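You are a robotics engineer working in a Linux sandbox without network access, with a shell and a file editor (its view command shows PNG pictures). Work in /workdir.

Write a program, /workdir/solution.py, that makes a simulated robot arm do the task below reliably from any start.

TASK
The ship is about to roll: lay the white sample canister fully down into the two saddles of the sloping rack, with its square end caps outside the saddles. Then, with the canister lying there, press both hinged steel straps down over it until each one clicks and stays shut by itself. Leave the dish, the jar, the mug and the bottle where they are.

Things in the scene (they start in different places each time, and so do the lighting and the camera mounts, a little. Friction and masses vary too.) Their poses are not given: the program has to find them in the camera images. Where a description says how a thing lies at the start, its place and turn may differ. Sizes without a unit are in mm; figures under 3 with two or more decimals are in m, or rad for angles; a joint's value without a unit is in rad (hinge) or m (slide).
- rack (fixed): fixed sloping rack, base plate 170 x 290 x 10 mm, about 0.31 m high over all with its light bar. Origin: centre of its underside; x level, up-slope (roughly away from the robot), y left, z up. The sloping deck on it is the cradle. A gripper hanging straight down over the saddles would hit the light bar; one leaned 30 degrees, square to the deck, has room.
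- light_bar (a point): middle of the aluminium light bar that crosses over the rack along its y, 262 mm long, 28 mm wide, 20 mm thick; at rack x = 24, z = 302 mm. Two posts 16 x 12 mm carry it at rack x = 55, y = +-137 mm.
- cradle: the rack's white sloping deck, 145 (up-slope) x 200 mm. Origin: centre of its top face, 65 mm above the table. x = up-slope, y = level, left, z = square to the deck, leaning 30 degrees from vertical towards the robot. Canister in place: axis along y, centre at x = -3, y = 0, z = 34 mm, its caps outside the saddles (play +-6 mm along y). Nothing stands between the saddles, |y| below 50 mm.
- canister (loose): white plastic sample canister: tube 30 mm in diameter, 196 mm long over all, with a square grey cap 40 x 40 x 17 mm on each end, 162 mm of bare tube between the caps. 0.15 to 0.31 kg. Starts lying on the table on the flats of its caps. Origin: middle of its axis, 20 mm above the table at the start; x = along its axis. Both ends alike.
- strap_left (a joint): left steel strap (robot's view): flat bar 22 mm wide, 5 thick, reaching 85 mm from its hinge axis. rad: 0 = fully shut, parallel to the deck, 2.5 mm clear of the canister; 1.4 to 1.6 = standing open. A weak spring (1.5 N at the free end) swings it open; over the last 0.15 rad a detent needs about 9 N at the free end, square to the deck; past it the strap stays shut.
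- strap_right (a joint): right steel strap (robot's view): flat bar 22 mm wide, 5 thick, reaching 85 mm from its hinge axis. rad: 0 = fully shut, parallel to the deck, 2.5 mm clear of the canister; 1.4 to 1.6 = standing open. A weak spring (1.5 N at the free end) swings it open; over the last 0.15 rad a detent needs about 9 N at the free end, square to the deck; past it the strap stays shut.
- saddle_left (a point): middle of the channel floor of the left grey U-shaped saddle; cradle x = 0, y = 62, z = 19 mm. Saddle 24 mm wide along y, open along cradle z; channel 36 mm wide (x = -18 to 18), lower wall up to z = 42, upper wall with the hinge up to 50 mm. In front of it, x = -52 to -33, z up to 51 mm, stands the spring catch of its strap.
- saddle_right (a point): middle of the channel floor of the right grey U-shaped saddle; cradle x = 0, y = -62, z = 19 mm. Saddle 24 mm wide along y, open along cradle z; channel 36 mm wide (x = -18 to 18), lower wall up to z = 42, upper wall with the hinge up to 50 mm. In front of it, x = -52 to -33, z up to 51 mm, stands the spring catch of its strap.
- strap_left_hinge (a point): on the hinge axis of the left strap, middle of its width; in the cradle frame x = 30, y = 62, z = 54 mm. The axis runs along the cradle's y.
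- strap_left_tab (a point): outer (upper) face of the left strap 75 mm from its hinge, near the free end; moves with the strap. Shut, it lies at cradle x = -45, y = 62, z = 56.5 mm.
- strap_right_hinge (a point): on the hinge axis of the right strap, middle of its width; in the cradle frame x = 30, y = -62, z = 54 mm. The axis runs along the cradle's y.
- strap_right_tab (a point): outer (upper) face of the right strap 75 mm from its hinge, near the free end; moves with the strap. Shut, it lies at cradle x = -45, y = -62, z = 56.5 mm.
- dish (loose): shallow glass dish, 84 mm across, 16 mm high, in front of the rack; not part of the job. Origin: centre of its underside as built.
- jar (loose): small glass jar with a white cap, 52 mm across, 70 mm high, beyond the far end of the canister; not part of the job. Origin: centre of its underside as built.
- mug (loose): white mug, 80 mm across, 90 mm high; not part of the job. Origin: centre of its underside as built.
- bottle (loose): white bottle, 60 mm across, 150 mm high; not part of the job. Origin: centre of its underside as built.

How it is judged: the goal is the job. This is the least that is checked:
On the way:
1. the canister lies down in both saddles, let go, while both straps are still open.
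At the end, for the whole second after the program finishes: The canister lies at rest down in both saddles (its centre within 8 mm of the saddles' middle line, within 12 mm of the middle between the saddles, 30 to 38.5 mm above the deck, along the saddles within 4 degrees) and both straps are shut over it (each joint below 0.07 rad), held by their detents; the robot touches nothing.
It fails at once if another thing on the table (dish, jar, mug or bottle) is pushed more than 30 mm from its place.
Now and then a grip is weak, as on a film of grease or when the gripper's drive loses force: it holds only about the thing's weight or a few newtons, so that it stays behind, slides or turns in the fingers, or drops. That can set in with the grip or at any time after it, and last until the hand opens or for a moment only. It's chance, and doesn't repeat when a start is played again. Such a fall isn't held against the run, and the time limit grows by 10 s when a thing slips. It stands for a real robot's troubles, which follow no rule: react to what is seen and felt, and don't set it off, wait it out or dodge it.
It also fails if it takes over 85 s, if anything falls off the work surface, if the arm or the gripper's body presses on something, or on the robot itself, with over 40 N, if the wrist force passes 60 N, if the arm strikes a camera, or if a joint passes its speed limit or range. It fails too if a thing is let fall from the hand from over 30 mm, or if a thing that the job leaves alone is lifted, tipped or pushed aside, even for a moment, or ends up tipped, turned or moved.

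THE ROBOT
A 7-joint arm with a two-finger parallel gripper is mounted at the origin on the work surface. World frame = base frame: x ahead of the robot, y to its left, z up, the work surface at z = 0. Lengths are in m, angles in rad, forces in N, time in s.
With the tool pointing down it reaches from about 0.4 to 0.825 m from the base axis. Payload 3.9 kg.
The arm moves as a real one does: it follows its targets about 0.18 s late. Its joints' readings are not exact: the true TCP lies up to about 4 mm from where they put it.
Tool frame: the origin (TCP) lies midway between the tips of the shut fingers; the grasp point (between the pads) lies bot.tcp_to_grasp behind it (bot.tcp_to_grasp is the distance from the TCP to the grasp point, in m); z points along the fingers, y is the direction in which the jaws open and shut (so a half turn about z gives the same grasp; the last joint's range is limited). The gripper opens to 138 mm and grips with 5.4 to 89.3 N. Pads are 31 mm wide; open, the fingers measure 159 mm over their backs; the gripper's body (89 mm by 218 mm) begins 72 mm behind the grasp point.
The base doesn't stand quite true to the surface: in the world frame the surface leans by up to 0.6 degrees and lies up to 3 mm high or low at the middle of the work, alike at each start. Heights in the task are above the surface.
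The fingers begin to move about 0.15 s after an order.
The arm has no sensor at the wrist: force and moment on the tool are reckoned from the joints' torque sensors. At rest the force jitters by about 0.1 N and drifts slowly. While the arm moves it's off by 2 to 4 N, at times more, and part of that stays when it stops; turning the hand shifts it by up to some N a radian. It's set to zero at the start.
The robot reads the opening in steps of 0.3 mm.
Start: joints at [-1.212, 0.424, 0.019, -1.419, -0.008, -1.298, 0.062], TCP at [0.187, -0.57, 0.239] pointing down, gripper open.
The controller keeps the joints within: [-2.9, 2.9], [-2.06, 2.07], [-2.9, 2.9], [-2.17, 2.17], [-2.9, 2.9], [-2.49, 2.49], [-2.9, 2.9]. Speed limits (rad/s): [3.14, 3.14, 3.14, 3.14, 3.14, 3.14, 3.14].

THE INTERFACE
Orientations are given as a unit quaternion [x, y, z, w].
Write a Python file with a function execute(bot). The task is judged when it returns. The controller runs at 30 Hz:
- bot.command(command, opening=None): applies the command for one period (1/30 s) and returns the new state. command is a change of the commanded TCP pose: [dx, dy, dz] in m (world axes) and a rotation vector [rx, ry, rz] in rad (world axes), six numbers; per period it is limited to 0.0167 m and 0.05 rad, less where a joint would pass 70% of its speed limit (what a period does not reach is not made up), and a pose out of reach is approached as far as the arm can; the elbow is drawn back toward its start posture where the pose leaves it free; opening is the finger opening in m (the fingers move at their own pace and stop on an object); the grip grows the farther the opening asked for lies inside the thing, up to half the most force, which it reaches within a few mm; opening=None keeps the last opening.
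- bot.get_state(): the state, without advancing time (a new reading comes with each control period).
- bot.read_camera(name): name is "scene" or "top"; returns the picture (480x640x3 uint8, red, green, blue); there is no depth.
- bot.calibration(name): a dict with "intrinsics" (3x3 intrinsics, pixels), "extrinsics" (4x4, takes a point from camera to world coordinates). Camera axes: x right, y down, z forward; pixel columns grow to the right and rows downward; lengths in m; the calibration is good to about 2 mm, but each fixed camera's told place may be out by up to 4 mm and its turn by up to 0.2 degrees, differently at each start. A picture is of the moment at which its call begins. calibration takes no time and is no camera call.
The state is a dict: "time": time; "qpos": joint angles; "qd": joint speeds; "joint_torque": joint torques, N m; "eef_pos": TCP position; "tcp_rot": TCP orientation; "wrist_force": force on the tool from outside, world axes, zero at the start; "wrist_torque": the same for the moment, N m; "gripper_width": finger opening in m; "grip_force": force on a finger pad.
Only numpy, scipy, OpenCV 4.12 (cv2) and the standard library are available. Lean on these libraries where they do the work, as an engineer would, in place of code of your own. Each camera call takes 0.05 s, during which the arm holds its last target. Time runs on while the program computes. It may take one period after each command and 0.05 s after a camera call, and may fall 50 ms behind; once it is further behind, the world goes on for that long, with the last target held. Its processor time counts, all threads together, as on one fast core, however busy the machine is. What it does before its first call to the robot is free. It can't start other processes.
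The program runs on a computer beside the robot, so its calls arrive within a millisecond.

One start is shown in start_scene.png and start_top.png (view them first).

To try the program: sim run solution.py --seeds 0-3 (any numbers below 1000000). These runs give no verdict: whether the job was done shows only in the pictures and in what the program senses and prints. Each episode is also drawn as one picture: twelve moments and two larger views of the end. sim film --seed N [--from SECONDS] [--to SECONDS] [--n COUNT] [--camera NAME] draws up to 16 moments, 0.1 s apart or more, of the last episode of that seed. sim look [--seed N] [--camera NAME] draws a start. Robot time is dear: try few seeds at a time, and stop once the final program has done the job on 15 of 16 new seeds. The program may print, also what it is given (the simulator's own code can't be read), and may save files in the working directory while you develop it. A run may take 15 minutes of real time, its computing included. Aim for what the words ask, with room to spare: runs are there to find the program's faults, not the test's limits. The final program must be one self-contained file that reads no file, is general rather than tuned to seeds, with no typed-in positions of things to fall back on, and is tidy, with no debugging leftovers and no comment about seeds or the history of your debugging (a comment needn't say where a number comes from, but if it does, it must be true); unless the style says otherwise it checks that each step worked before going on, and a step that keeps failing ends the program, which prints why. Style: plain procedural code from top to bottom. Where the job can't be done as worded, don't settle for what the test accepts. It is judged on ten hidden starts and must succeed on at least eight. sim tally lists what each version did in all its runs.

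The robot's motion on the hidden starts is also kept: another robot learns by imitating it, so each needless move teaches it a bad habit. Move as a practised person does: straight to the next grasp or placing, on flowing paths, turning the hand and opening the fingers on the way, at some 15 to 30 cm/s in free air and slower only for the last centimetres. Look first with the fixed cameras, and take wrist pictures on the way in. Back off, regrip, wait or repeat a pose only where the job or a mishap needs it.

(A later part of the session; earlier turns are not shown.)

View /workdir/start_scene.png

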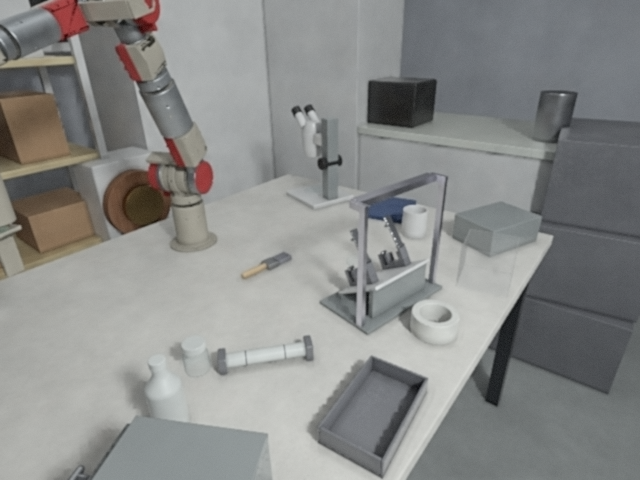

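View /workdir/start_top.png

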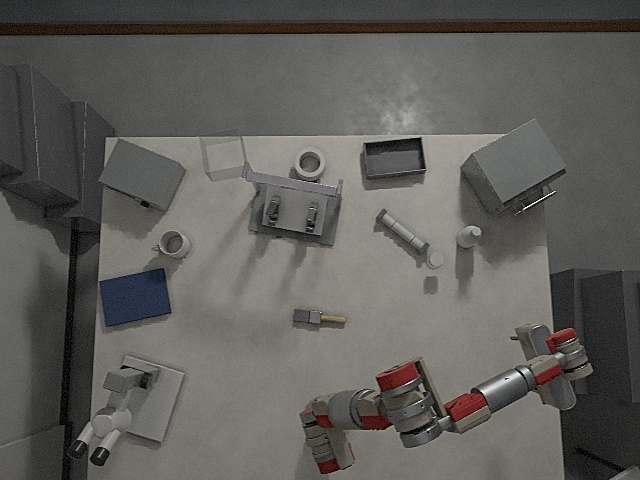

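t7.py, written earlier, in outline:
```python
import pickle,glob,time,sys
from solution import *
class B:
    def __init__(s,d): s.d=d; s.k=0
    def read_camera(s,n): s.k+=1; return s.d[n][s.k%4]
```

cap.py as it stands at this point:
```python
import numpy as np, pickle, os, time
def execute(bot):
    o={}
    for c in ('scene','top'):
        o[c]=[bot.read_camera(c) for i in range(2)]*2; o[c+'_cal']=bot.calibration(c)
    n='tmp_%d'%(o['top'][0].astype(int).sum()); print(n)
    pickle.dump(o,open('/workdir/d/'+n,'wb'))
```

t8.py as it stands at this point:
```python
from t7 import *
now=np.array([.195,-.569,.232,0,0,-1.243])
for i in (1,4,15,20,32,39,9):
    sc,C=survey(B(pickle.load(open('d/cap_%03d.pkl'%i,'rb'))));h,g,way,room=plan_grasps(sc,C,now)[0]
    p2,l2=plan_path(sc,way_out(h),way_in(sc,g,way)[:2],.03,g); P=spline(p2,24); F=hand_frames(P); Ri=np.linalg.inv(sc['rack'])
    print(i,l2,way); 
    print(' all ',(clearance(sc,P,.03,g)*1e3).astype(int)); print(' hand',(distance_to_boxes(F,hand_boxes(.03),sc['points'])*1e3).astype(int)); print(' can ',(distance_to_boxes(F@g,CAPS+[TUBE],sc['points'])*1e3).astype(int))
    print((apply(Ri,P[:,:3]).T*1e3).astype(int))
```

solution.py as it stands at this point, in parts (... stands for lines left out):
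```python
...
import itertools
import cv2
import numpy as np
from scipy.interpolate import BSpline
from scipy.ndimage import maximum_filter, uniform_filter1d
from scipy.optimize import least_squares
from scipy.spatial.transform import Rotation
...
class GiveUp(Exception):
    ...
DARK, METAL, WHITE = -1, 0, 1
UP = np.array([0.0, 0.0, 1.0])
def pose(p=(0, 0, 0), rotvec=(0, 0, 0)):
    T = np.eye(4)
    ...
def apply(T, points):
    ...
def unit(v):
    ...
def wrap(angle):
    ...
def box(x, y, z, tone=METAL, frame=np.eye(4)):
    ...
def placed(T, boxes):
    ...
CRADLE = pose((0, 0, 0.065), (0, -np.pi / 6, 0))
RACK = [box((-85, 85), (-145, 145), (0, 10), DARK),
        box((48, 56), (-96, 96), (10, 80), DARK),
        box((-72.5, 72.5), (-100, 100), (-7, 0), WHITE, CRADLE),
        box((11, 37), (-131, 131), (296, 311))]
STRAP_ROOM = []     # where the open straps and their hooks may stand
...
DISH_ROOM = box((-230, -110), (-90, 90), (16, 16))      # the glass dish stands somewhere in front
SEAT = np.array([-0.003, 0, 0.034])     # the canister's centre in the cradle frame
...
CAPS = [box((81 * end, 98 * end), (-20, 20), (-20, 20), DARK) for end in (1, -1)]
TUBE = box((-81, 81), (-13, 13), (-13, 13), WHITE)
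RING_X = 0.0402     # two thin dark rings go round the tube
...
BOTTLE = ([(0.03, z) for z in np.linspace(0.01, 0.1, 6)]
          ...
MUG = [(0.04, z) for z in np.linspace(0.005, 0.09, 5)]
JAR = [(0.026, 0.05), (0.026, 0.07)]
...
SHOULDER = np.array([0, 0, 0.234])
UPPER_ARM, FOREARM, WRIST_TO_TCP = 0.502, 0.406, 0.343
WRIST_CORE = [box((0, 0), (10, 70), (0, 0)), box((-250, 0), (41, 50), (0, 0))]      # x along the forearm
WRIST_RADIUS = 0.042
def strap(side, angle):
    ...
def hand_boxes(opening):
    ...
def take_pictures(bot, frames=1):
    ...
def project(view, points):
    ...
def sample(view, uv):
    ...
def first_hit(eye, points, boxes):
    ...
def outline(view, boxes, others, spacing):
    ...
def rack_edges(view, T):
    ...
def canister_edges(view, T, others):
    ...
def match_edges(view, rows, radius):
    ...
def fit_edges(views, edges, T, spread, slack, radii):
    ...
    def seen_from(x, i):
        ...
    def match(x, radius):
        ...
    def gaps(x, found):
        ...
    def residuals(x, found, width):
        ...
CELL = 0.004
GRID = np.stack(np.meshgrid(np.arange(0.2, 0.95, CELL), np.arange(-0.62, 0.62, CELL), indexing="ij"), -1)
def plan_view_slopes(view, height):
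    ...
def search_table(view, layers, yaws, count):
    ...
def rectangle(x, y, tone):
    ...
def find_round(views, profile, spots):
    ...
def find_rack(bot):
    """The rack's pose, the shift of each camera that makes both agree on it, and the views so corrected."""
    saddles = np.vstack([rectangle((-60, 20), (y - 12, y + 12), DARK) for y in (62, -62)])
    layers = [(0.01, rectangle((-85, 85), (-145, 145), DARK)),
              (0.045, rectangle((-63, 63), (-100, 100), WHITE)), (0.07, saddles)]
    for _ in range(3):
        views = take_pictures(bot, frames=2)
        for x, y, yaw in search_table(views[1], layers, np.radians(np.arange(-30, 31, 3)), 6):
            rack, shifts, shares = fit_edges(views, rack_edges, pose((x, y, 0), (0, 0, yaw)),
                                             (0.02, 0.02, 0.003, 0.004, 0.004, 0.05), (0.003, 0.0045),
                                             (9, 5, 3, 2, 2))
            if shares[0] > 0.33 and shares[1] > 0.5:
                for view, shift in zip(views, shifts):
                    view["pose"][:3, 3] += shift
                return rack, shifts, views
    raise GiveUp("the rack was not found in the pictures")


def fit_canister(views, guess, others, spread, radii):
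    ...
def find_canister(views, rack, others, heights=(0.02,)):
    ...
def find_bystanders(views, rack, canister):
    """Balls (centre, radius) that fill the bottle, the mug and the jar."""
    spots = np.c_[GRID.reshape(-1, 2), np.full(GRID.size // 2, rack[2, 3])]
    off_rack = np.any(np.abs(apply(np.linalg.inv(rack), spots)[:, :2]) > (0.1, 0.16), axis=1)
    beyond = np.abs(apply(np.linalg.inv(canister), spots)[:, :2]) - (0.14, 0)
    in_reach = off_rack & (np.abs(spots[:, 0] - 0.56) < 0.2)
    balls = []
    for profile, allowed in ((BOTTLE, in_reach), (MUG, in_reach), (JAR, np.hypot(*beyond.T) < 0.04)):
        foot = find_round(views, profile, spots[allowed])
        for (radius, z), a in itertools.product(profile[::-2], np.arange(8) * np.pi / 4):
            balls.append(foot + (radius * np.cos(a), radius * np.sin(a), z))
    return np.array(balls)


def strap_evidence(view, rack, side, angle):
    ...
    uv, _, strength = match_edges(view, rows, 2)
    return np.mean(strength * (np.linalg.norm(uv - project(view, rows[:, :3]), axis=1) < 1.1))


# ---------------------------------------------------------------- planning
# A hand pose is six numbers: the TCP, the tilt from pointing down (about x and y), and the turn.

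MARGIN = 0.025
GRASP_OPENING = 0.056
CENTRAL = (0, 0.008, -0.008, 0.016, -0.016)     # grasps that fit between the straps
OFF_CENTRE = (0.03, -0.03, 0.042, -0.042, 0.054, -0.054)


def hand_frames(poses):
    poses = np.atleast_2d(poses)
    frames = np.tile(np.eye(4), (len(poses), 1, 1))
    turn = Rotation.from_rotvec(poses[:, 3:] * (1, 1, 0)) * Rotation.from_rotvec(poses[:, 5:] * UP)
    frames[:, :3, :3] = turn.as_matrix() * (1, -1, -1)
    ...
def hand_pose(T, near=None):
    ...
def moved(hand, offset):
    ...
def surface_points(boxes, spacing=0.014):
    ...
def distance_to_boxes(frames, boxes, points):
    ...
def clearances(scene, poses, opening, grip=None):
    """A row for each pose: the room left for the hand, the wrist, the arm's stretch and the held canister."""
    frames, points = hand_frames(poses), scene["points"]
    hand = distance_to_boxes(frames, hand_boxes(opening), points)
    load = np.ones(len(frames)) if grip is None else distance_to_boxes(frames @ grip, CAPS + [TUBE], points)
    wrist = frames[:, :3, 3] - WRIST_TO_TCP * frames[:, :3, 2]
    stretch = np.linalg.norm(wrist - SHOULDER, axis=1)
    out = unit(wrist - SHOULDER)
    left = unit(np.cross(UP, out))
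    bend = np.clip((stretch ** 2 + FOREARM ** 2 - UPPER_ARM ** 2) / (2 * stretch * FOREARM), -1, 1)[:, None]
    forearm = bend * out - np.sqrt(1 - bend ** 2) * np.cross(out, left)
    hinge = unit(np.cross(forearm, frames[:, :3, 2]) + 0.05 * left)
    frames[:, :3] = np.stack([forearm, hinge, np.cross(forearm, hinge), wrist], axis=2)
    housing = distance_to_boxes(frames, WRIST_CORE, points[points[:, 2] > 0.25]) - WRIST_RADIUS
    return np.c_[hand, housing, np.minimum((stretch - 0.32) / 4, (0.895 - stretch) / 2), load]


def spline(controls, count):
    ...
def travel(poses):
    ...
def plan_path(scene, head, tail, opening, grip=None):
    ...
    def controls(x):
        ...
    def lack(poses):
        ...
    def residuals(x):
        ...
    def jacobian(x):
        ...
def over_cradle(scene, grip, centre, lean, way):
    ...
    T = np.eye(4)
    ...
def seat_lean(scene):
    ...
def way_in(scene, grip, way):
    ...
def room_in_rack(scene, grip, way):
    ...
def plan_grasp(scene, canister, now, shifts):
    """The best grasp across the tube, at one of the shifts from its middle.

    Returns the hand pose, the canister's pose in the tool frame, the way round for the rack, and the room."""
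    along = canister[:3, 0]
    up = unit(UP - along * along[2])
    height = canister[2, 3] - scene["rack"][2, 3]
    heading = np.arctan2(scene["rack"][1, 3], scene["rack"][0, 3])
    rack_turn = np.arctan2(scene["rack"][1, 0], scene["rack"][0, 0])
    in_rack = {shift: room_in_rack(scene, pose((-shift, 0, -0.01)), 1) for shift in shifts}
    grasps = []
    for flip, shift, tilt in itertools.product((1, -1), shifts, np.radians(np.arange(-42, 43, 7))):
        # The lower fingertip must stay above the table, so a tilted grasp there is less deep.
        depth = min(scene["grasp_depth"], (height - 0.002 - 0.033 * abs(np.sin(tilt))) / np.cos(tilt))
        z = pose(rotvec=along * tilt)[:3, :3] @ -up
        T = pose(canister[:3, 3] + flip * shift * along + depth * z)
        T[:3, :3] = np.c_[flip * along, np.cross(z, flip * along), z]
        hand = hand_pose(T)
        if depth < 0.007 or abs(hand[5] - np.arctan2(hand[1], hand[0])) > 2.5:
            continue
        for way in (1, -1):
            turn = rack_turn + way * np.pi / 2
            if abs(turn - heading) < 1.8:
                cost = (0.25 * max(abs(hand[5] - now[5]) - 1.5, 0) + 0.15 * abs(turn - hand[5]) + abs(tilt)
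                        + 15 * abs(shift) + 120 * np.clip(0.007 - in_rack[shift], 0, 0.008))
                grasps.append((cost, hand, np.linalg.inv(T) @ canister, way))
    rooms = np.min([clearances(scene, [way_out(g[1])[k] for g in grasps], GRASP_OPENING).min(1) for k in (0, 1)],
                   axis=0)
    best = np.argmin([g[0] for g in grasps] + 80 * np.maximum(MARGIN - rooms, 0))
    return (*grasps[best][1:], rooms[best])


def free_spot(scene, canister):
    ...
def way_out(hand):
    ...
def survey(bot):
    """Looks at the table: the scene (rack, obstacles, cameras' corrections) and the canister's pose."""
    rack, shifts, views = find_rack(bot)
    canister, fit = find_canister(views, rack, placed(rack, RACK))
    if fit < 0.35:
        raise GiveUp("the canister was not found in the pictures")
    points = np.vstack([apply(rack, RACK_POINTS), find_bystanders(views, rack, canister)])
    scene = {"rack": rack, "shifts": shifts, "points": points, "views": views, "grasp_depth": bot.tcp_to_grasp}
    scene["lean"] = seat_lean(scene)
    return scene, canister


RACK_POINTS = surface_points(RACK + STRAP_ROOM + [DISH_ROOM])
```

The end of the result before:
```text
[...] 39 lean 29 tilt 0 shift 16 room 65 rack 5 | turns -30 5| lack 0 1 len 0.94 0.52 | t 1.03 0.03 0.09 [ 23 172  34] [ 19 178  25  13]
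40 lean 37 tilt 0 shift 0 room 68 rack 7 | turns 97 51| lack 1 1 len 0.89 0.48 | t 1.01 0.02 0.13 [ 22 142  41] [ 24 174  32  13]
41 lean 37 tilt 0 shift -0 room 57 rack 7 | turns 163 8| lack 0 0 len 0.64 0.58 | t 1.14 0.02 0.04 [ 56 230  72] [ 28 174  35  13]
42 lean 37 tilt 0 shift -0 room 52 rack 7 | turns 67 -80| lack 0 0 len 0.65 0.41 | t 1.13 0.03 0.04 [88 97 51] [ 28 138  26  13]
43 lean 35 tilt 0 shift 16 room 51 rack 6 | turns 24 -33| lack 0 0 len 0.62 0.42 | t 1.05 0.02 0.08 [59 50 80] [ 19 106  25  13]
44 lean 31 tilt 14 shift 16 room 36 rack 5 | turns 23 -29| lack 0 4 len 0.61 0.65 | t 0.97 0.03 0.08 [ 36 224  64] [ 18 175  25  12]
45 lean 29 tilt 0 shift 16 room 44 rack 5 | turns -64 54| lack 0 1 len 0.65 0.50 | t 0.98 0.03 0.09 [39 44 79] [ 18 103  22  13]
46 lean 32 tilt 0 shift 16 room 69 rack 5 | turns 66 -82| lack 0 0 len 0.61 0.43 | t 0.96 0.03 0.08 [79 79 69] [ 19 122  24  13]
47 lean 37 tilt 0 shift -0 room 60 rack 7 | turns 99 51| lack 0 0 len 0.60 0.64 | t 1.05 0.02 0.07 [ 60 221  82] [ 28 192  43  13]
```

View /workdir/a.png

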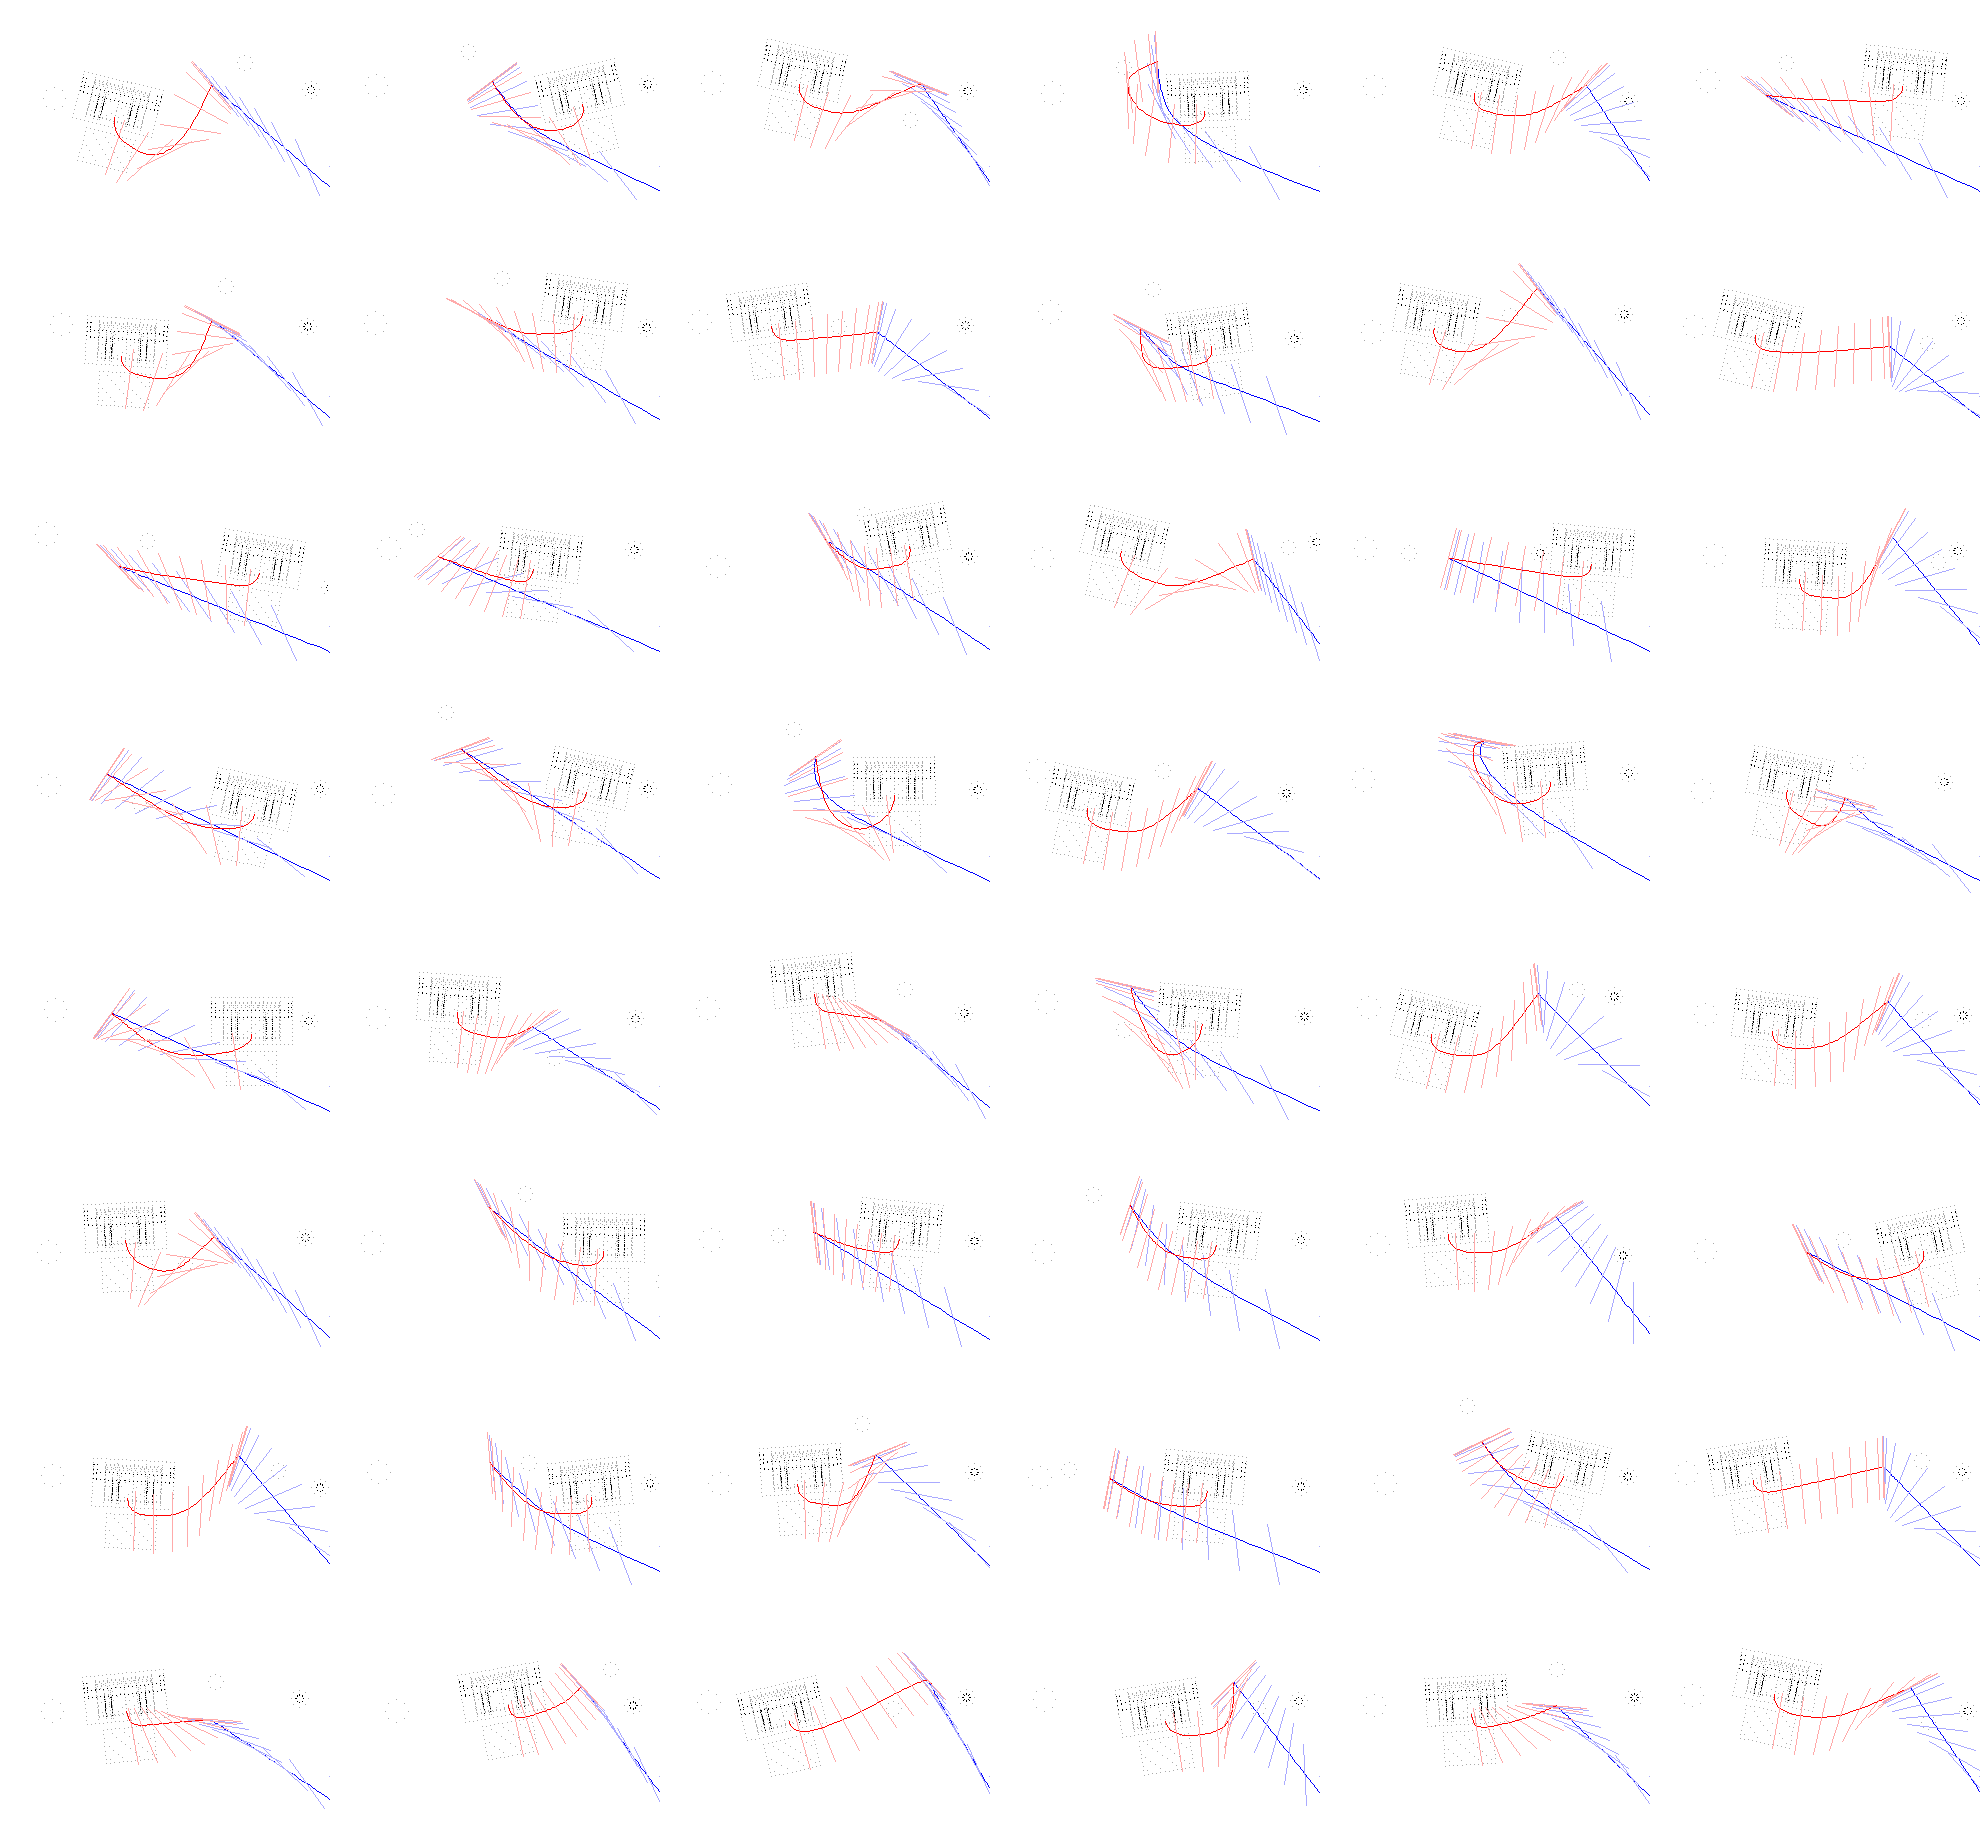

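```bash
cd /workdir; python3 - <<'E'
s=open('solution.py').read()
def rep(a,b):
    global s
    assert a in s,a; s=s.replace(a,b)
rep("MARGIN = 0.025\n","MARGIN = 0.035          # room wanted on the way\nGRASP_MARGIN = 0.025    # room wanted at a grasp\n")
rep("80 * np.maximum(MARGIN - rooms","80 * np.maximum(GRASP_MARGIN - rooms")
rep("(stretch - 0.32) / 4","(stretch - 0.32) / 3")
rep("depth < 0.007","depth < 0.006")
rep("    in_rack = {shift: room_in_rack(scene, pose((-shift, 0, -0.01)), 1) for shift in shifts}\n","")
rep("""                cost = (0.25 * max(abs(hand[5] - now[5]) - 1.5, 0) + 0.15 * abs(turn - hand[5]) + abs(tilt)
                        + 15 * abs(shift) + 120 * np.clip(0.007 - in_rack[shift], 0, 0.008))""","""                turning = 0.25 * max(abs(hand[5] - now[5]) - 1.5, 0) + 0.15 * abs(turn - hand[5])
                cost = turning + abs(tilt) + 15 * abs(shift)""")
rep("CENTRAL = (0, 0.008, -0.008, 0.016, -0.016)     # grasps that fit between the straps\nOFF_CENTRE = (0.03, -0.03, 0.042, -0.042, 0.054, -0.054)\n","CENTRAL = (0, 0.008, -0.008, 0.016, -0.016)     # shifts of the grasp from the canister's middle\nOFF_CENTRE = (0.03, -0.03, 0.042, -0.042, 0.054, -0.054)\n")
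rep("""    scene["lean"] = seat_lean(scene)
""","""    scene["lean"] = seat_lean(scene)
    in_rack = np.array([room_in_rack(scene, pose((-shift, 0, -0.01)), 1) for shift in CENTRAL])
    scene["placeable"] = np.array(CENTRAL)[in_rack >= min(0.006, in_rack.max())]
""")
rep("\n\nRACK_POINTS = surface_points(RACK + STRAP_ROOM + [DISH_ROOM])\n","")
rep("apply(rack, RACK_POINTS)","surface_points(placed(rack, RACK + STRAP_ROOM + [DISH_ROOM]))")
rep("for x, y, yaw in search_table(views[1], layers","for x, y, yaw in search_table(views[1], layers")
rep('"""Balls (centre, radius) that fill the bottle, the mug and the jar."""','"""Points on the surfaces of the bottle, the mug and the jar."""')
s=s.replace("balls","points")
s+='''

# ---------------------------------------------------------------- motion

PERIOD = 1 / 30
LAG = 5             # periods by which the arm follows its target
SQUEEZE = 0.015     # the opening asked for to grip the tube with full force


def measured(arm):
    state = arm["state"]
    T = pose(state["eef_pos"], Rotation.from_quat(state["tcp_rot"]).as_rotvec())
    return hand_pose(T, arm["sent"][-1][5] if arm["sent"] else None)


def force(arm):
    return np.array(arm["state"]["wrist_force"])


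def step(arm, hand, opening=None, trim=True):
    """One period toward a hand pose.

    Commands are changes, so the targets sent are kept; in free air (trim) they are checked against
    where the arm really went, which takes out whatever the controller has dropped or added."""
    was, to = hand_frames([arm["sent"][-1], hand])
    shift, turn = to[:3, 3] - was[:3, 3], Rotation.from_matrix(to[:3, :3] @ was[:3, :3].T).as_rotvec()
    share = min(1, 0.016 / (np.linalg.norm(shift) + 1e-9), 0.049 / (np.linalg.norm(turn) + 1e-9))
    arm["state"] = arm["bot"].command(share * np.r_[shift, turn], opening)
    sent = np.array(arm["sent"][-LAG - 1:] + [arm["sent"][-1] + share * (hand - arm["sent"][-1])])
    if trim:
        sent += 0.07 * (measured(arm) - 0.7 * sent[-LAG - 1] - 0.3 * sent[-LAG - 2])
    arm["sent"] = list(sent)


def hold(arm, periods, opening=None):
    for _ in range(periods):
        step(arm, arm["sent"][-1], opening, trim=False)


def timed(controls, speed, first_speed=0.04, last_speed=0.03):
    """A pose for each period along the curve: slower in bends, and over the first and last centimetres."""
    poses = spline(controls, 200)
    s = travel(poses) + np.arange(200) * 1e-9
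    direction = np.gradient(poses[:, :3], s, axis=0)
    bend = np.linalg.norm(np.gradient(direction, s, axis=0), axis=1)
    v = np.min([np.full(200, speed), np.sqrt(0.9 / (bend + 1e-6)),
                first_speed + 5 * s, last_speed + 3.5 * (s[-1] - s)], axis=0)
    v = np.sqrt(np.min(v ** 2 + 2 * 0.7 * np.abs(s[:, None] - s), axis=1))
    t = np.r_[0, np.cumsum(np.diff(s) * 2 / (v[1:] + v[:-1]))]
    along = uniform_filter1d(np.interp(np.arange(0, t[-1] + 3 * PERIOD, PERIOD), t, s), 3, mode="nearest")
    return np.array([np.interp(along, s, column) for column in poses.T]).T


def move(arm, controls, opening=None, speed=0.29, holding=False, settle=LAG):
    """Follows a curve through free air. Returns None, or what stopped it: "lost" or "bump"."""
    poses = timed(controls, speed)
    forces = [force(arm)]
    for k, hand in enumerate(list(poses) + [poses[-1]] * settle):
        step(arm, hand, opening(hand) if callable(opening) else opening)
        forces.append(force(arm))
        if holding and not has_tube(arm):
            for share in (0.8, 0.6, 0.4, 0.2):
                step(arm, arm["sent"][-1] + share * (arm["sent"][-1] - arm["sent"][-2]))
            hold(arm, LAG)
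            return "lost"
        if np.linalg.norm(forces[-1] - np.median(forces[-30:], axis=0)) > 18:
            for hand in poses[max(k - LAG - 8, 0):max(k - LAG, 1)][::-1]:
                step(arm, hand, trim=False)
            hold(arm, LAG)
            return "bump"
    return None


def push(arm, direction, distance, speed, limit, rest, yielding=None):
    """Creeps along a direction until the force against it passes the limit; True if it did.

    rest: the force read when nothing is touched. yielding: a direction in which the hand gives way."""
    for _ in range(int(distance / (speed * PERIOD)) + LAG):
        felt = force(arm) - rest
        if -felt @ direction > limit:
            return True
        advance = min(speed * PERIOD, distance)
        distance -= advance
        shift = advance * direction
        if yielding is not None:
            shift += yielding * 0.00006 * (felt @ yielding - np.clip(felt @ yielding, -3, 3))
        step(arm, moved(arm["sent"][-1], shift), trim=False)
    return False


def has_tube(arm):
    return 0.024 < arm["state"]["gripper_width"] < 0.036


def set_fingers(arm, opening):
    """Orders an opening and waits until the fingers have stopped."""
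    hold(arm, 6, opening)
    for _ in range(30):
        before = arm["state"]["gripper_width"]
        hold(arm, 1)
        if abs(arm["state"]["gripper_width"] - before) < 0.0005:
            break


# ---------------------------------------------------------------- the job

def report(arm, text):
    print(f"{arm['state']['time']:5.1f} s  {text}")


def look(arm, scene):
    """Fresh views, and the boxes that may hide the canister in them."""
    views = take_pictures(arm["bot"])
    for view, shift in zip(views, scene["shifts"]):
        view["pose"][:3, 3] += shift
    hand = placed(hand_frames(measured(arm))[0], hand_boxes(arm["state"]["gripper_width"]))
    return views, hand + placed(scene["rack"], RACK + STRAP_ROOM)


def go(arm, scene, head, tail, opening):
    """Takes the empty hand along a planned path."""
    path, lack = plan_path(scene, head, tail, opening)
    if lack > 0.022:
        raise GiveUp("there is no clear path for the hand")
    return move(arm, path, opening, settle=2)


def grasp(arm, scene, hand, head):
    """Goes to the grasp and closes on the tube; True if it is held firmly."""
    if go(arm, scene, head, way_out(hand)[::-1], GRASP_OPENING):
        return False
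    for _ in range(2):
        set_fingers(arm, SQUEEZE)
        if not has_tube(arm):
            break
        hold(arm, 2)
        if arm["state"]["grip_force"] > 20:
            return True
        report(arm, "the grip is weak: gripping again")
        set_fingers(arm, 0.04)
    return has_tube(arm)


def measure_grip(arm, scene, grip):
    """The canister's pose in the tool frame, as the cameras see it; None if they can't make it out."""
    views, others = look(arm, scene)
    tool = hand_frames(measured(arm))[0]
    found, fit = fit_canister(views, tool @ grip, others, (0.008, 0.006, 0.006, 0.02, 0.04, 0.008), (7, 4, 2, 2))
    print("grip", fit, (np.linalg.inv(tool @ grip) @ found)[:3, 3] * 1000, np.degrees(Rotation.from_matrix((np.linalg.inv(tool @ grip) @ found)[:3, :3]).as_rotvec()))
    return np.linalg.inv(tool) @ found if fit > 0.3 else None


def lower_into_saddles(arm, scene, grip, way):
    """Lowers the canister until it touches; True if that is at the floor of the channel."""
    cradle = scene["rack"] @ CRADLE
    up_slope, normal = cradle[:3, 0], cradle[:3, 2]
    _, _, above, seated = way_in(scene, grip, way)
    path = [arm["sent"][-1], above, moved(seated, 0.028 * normal), moved(seated, 0.02 * normal)]
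    for hand in timed(path, 0.1, last_speed=0.04)[:-2]:
        step(arm, hand)
    rest = force(arm)
    push_hit = push(arm, -normal, 0.026, 0.02, 7, rest, up_slope)
    height = (measured(arm) - seated)[:3] @ normal
    print("lower", push_hit, height, rest, force(arm))
    step(arm, moved(arm["sent"][-1], normal * ((measured(arm) - arm["sent"][-1])[:3] @ normal)), trim=False)
    return height < 0.005


def lies_seated(arm, scene, guess):
    views, others = look(arm, scene)
    found, fit = fit_canister(views, guess, others, (0.004, 0.004, 0.004, 0.1, 0.02, 0.02), (4, 3, 2))
    in_cradle = np.linalg.inv(scene["rack"] @ CRADLE) @ found
    print("seat", fit, in_cradle[:3, 3] * 1000, in_cradle[:3, 0])
    return fit > 0.3 and np.all(np.abs(in_cradle[:3, 3] - SEAT) < (0.007, 0.01, 0.005)) and abs(in_cradle[1, 0]) > 0.998


def at_straps(scene, x, z, lean, turn=0.0):
    """The hand pose with the TCP at x, z (mm) in the cradle frame, and the jaws along the hinges at turn 0."""
    facing = pose(rotvec=(0, -np.radians(lean), 0)) @ pose(rotvec=turn * UP) @ np.diag([1, -1, -1, 1])
    T = scene["rack"] @ pose(apply(CRADLE, (x / 1000, 0, z / 1000))) @ facing
    return hand_pose(T)


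def press_straps(arm, scene):
    """Reaches over the open straps, sweeps both down with a fingertip each, presses them home and backs off."""
    cradle = scene["rack"] @ CRADLE
    normal = cradle[:3, 2]
    start = arm["sent"][-1]
    turn = wrap(start[5] - at_straps(scene, 0, 0, 30)[5])
    lean = np.degrees(scene["lean"])
    rise = [at_straps(scene, -8, 70, lean, turn), at_straps(scene, -14, 115, lean, 0.8 * turn)] if abs(turn) > 0.5 else []
    over = [at_straps(scene, -8, 168, 27, 0.2 * turn), at_straps(scene, 62, 172, 24), at_straps(scene, 68, 120, 22)]
    sweep = [at_straps(scene, 25, 116, 20), at_straps(scene, -25, 112, 17), at_straps(scene, -52, 95, 15),
             at_straps(scene, -54, 82, 15)]
    path = [start] + rise + over + [at_straps(scene, 55, 117, 21)] + sweep

    def opening(hand):      # the fingers spread once they are above the straps
        return 0.117 if (measured(arm)[:3] - cradle[:3, 3]) @ normal > 0.135 else None

    if move(arm, path, opening, speed=0.25, settle=0):
        return
    rest = force(arm)
    hit = push(arm, -normal, 0.03, 0.02, 30, rest)
    print("press", hit, apply(np.linalg.inv(cradle), measured(arm)[:3]), rest, force(arm))
    pressed = moved(arm["sent"][-1], 0.004 * normal)
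    for hand in timed([pressed, moved(pressed, 0.04 * normal), at_straps(scene, -50, 160, 20)], 0.25, last_speed=0.1):
        step(arm, hand, trim=False)
    hold(arm, LAG)


def execute(bot):
    arm = {"bot": bot, "state": bot.get_state(), "sent": []}
    arm["sent"] = [measured(arm)] * (LAG + 2)
    scene, canister = survey(bot)
    hand, grip, way, room = plan_grasp(scene, canister, measured(arm), scene["placeable"])
    carry, lack = plan_path(scene, way_out(hand), way_in(scene, grip, way)[:2], 0.03, grip)
    print(room, lack, grip[:3, 3], scene["lean"])
    print(grasp(arm, scene, hand, [measured(arm)]), arm["state"])
    print(move(arm, carry, holding=True))
    grip = measure_grip(arm, scene, grip)
    lower_into_saddles(arm, scene, grip, way)
    guess = hand_frames(measured(arm))[0] @ grip
    set_fingers(arm, 0.048)
    lies_seated(arm, scene, guess)
    press_straps(arm, scene)
    views, _ = look(arm, scene)
    for V in (scene["views"], views):
        print([[round(max(strap_evidence(v, scene["rack"], s, a) for a in A), 2) for A in (np.arange(1.34, 1.68, .02), [0, .03])] for s in (1, -1) for v in V])
'''
open('solution.py','w').write(s)
E
cat > dev.py <<'E'
import pickle, numpy as np
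NS={}
exec(compile(open('/workdir/solution.py').read(),'solution.py','exec'),NS)
class Spy:
    def __init__(s,b): s.b=b; s.tcp_to_grasp=b.tcp_to_grasp; s.log=[]; s.pics=[]
    def command(s,c,o=None):
        st=s.b.command(c,o); s.log.append((st,np.array(c),o)); return st
    def get_state(s): return s.b.get_state()
    def calibration(s,n): return s.b.calibration(n)
    def read_camera(s,n):
        im=s.b.read_camera(n); s.pics.append((n,im,s.b.calibration(n),len(s.log))); return im
def execute(bot):
    s=Spy(bot); keep={}; sv=NS['survey']
    def survey(b):
        r=sv(b); keep['scene'],keep['can']=r; return r
    NS['survey']=survey
    try: NS['execute'](s)
    finally:
        n='tmp_%d'%s.pics[0][1].astype(int).sum(); pickle.dump((s.log,s.pics,keep),open('/workdir/d/'+n,'wb')); print(n)
E
cat > run.sh <<'E'
#!/bin/bash
sim run ${2:-dev.py} --seeds $1 | tee log.txt
python3 - <<'P'
import re,os
for blk in re.split(r'(?m)^(?=seed \d+: )',open('log.txt').read()):
    m=re.match(r'seed (\d+):',blk); n=re.search(r'tmp_\d+',blk)
    if m and n: os.rename('d/'+n[0],'d/run_%s.pkl'%m[1])
P
E
chmod +x run.sh
cat > t9.py <<'E'
from t7 import *
import solution as S
for i in (2,6,1):
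    sc,C=survey(B(pickle.load(open('d/cap_%03d.pkl'%i,'rb'))))
    for way in (1,-1):
        g=pose((-sc['placeable'][0],0,-.0115)); st=way_in(sc,g,way)[-1]
        def mv(arm,path,*a,**k):
            P=timed(path,.25); L=apply(np.linalg.inv(sc['rack']@CRADLE),P[:,:3])*1e3; op=np.where(np.maximum.accumulate(L[:,2])>140,.117,.048)
            c=[clearances(sc,p[None],o)[0] for p,o in zip(P,op)]
            print(i,way,len(P)/30); print(np.c_[L,np.degrees(P[:,5]),np.array(c)[:,:3]*1e3][::5].astype(int).T); return 1
        S.move=mv; press_straps({'sent':[st]},sc)
E
python3 t9.py
```

```text
2 1 3.1666666666666665
[[  0  -1  -5  -9 -11 -11 -10  -6   0  15  39  60  64  51  18 -19 -41 -50 -53]
 [  0   0   0   0   0   0   0   0   0   0   0   0   0   0   0   0   0   0   0]
 [ 23  33  56  86 107 123 136 147 158 165 167 152 126 117 115 109  99  90  83]
 [ 78  77  76  69  58  47  36  25  14   3  -5 -10 -11 -11 -11 -11 -11 -11 -11]
 [  6  10  16  30  25  21  19   9  18  25  28  19  16   7   6   8  24  30  29]
 [198 206 225 248 263 271 276 279 280 277 267 247 218 209 211 210 204 196 191]
 [ 52  51  49  47  48  51  54  59  64  72  82  91  94  92  84  77  73  72  71]]
2 -1 3.1666666666666665
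[[   0   -1   -5   -9  -11  -11  -10   -6    0   14   39   60   64   51   18  -19  -41  -50  -53]
 [   0    0    0    0    0    0    0    0    0    0    0    0    0    0    0    0    0    0    0]
 [  23   33   56   86  107  123  136  147  158  165  167  152  126  117  115  109   99   90   83]
 [-101 -101  -99  -92  -82  -71  -60  -49  -38  -27  -17  -12  -11  -11  -11  -11  -11  -11  -11]
 [   6   10   16   30   25   21   19    9   18   25   28   19   16    7    6    8   24   30   29]
 [ 198  206  225  248  263  271  276  279  280  277  268  247  219  209  211  210  204  196  191]
 [  52   51   49   47   48   51   54   59   64   72   82   91   94   92   84   77   73   72   71]]
6 1 3.1333333333333333
[[ -1  -2  -5  -9 -11 -11 -10  -6   0  15  39  60  64  50  17 -20 -41 -51 -53]
 [ 15  12   6   1   0   0   0   0   0   0   0   0   0   0   0   0   0   0   0]
 [ 23  32  55  85 106 122 136 147 158 165 166 152 125 117 115 109  99  90  83]
 [ 86  86  84  78  67  56  45  34  22  11   2  -2  -3  -3  -3  -3  -3  -3  -3]
 [  4   1   6  20  23  21  18   7  17  25  28  19  16   7   6   9  24  30  29]
 [168 176 196 222 241 254 264 271 276 276 267 247 218 210 211 210 204 197 191]
 [ 29  28  26  25  25  26  28  31  35  41  50  57  59  56  49  42  37  35  35]]
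6 -1 3.1333333333333333
[[ -1  -2  -5  -9 -11 -11 -10  -6   0  15  39  60  64  50  17 -20 -41 -51 -53]
 [-15 -12  -6  -1   0   0   0   0   0   0   0   0   0   0   0   0   0   0   0]
 [ 23  32  55  85 106 122 136 147 158 165 166 152 125 117 115 109  99  90  83]
 [-93 -93 -91 -84 -74 -63 -52 -40 -29 -18  -9  -4  -3  -3  -3  -3  -3  -3  -3]
 [  4   1   6  20  23  21  18   7  17  25  28  19  16   7   6   9  24  30  29]
 [168 176 196 222 241 254 264 271 276 276 267 247 218 210 211 210 204 197 191]
 [ 23  23  24  24  25  26  28  31  35  41  50  57  59  56  49  42  37  35  35]]
1 1 3.1666666666666665
[[  0  -1  -5  -9 -11 -11 -10  -6   0  14  39  60  64  51  18 -19 -41 -50 -53]
 [  0   0   0   0   0   0   0   0   0   0   0   0   0   0   0   0   0   0   0]
 [ 23  33  56  86 107 123 136 147 158 165 167 152 126 117 115 109  99  90  83]
 [102 102 100  93  83  72  61  50  39  28  18  13  12  12  12  12  12  12  12]
 [  6  10  16  30  25  21  19   9  18  25  28  19  16   7   6   8  24  30  29]
 [152 161 182 209 226 236 244 249 253 254 252 237 210 198 191 180 169 159 152]
 [ 52  51  50  50  51  54  57  61  66  72  80  87  89  87  81  74  71  69  69]]
1 -1 3.1666666666666665
[[  0  -1  -5  -9 -11 -11 -10  -6   0  14  39  60  64  51  18 -19 -41 -50 -53]
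 [  0   0   0   0   0   0   0   0   0   0   0   0   0   0   0   0   0   0   0]
 [ 23  33  56  86 107 123 136 147 158 165 167 152 126 117 115 109  99  90  83]
 [-77 -77 -75 -68 -58 -47 -35 -24 -13  -2   6  11  12  12  12  12  12  12  12]
 [  6  10  16  30  25  21  19   9  18  25  28  19  16   7   6   8  24  30  29]
 [152 161 182 209 226 236 244 249 253 254 252 237 210 198 191 180 169 158 152]
 [ 52  51  50  50  51  54  57  61  66  72  80  87  89  87  81  74  71  69  69]]
```

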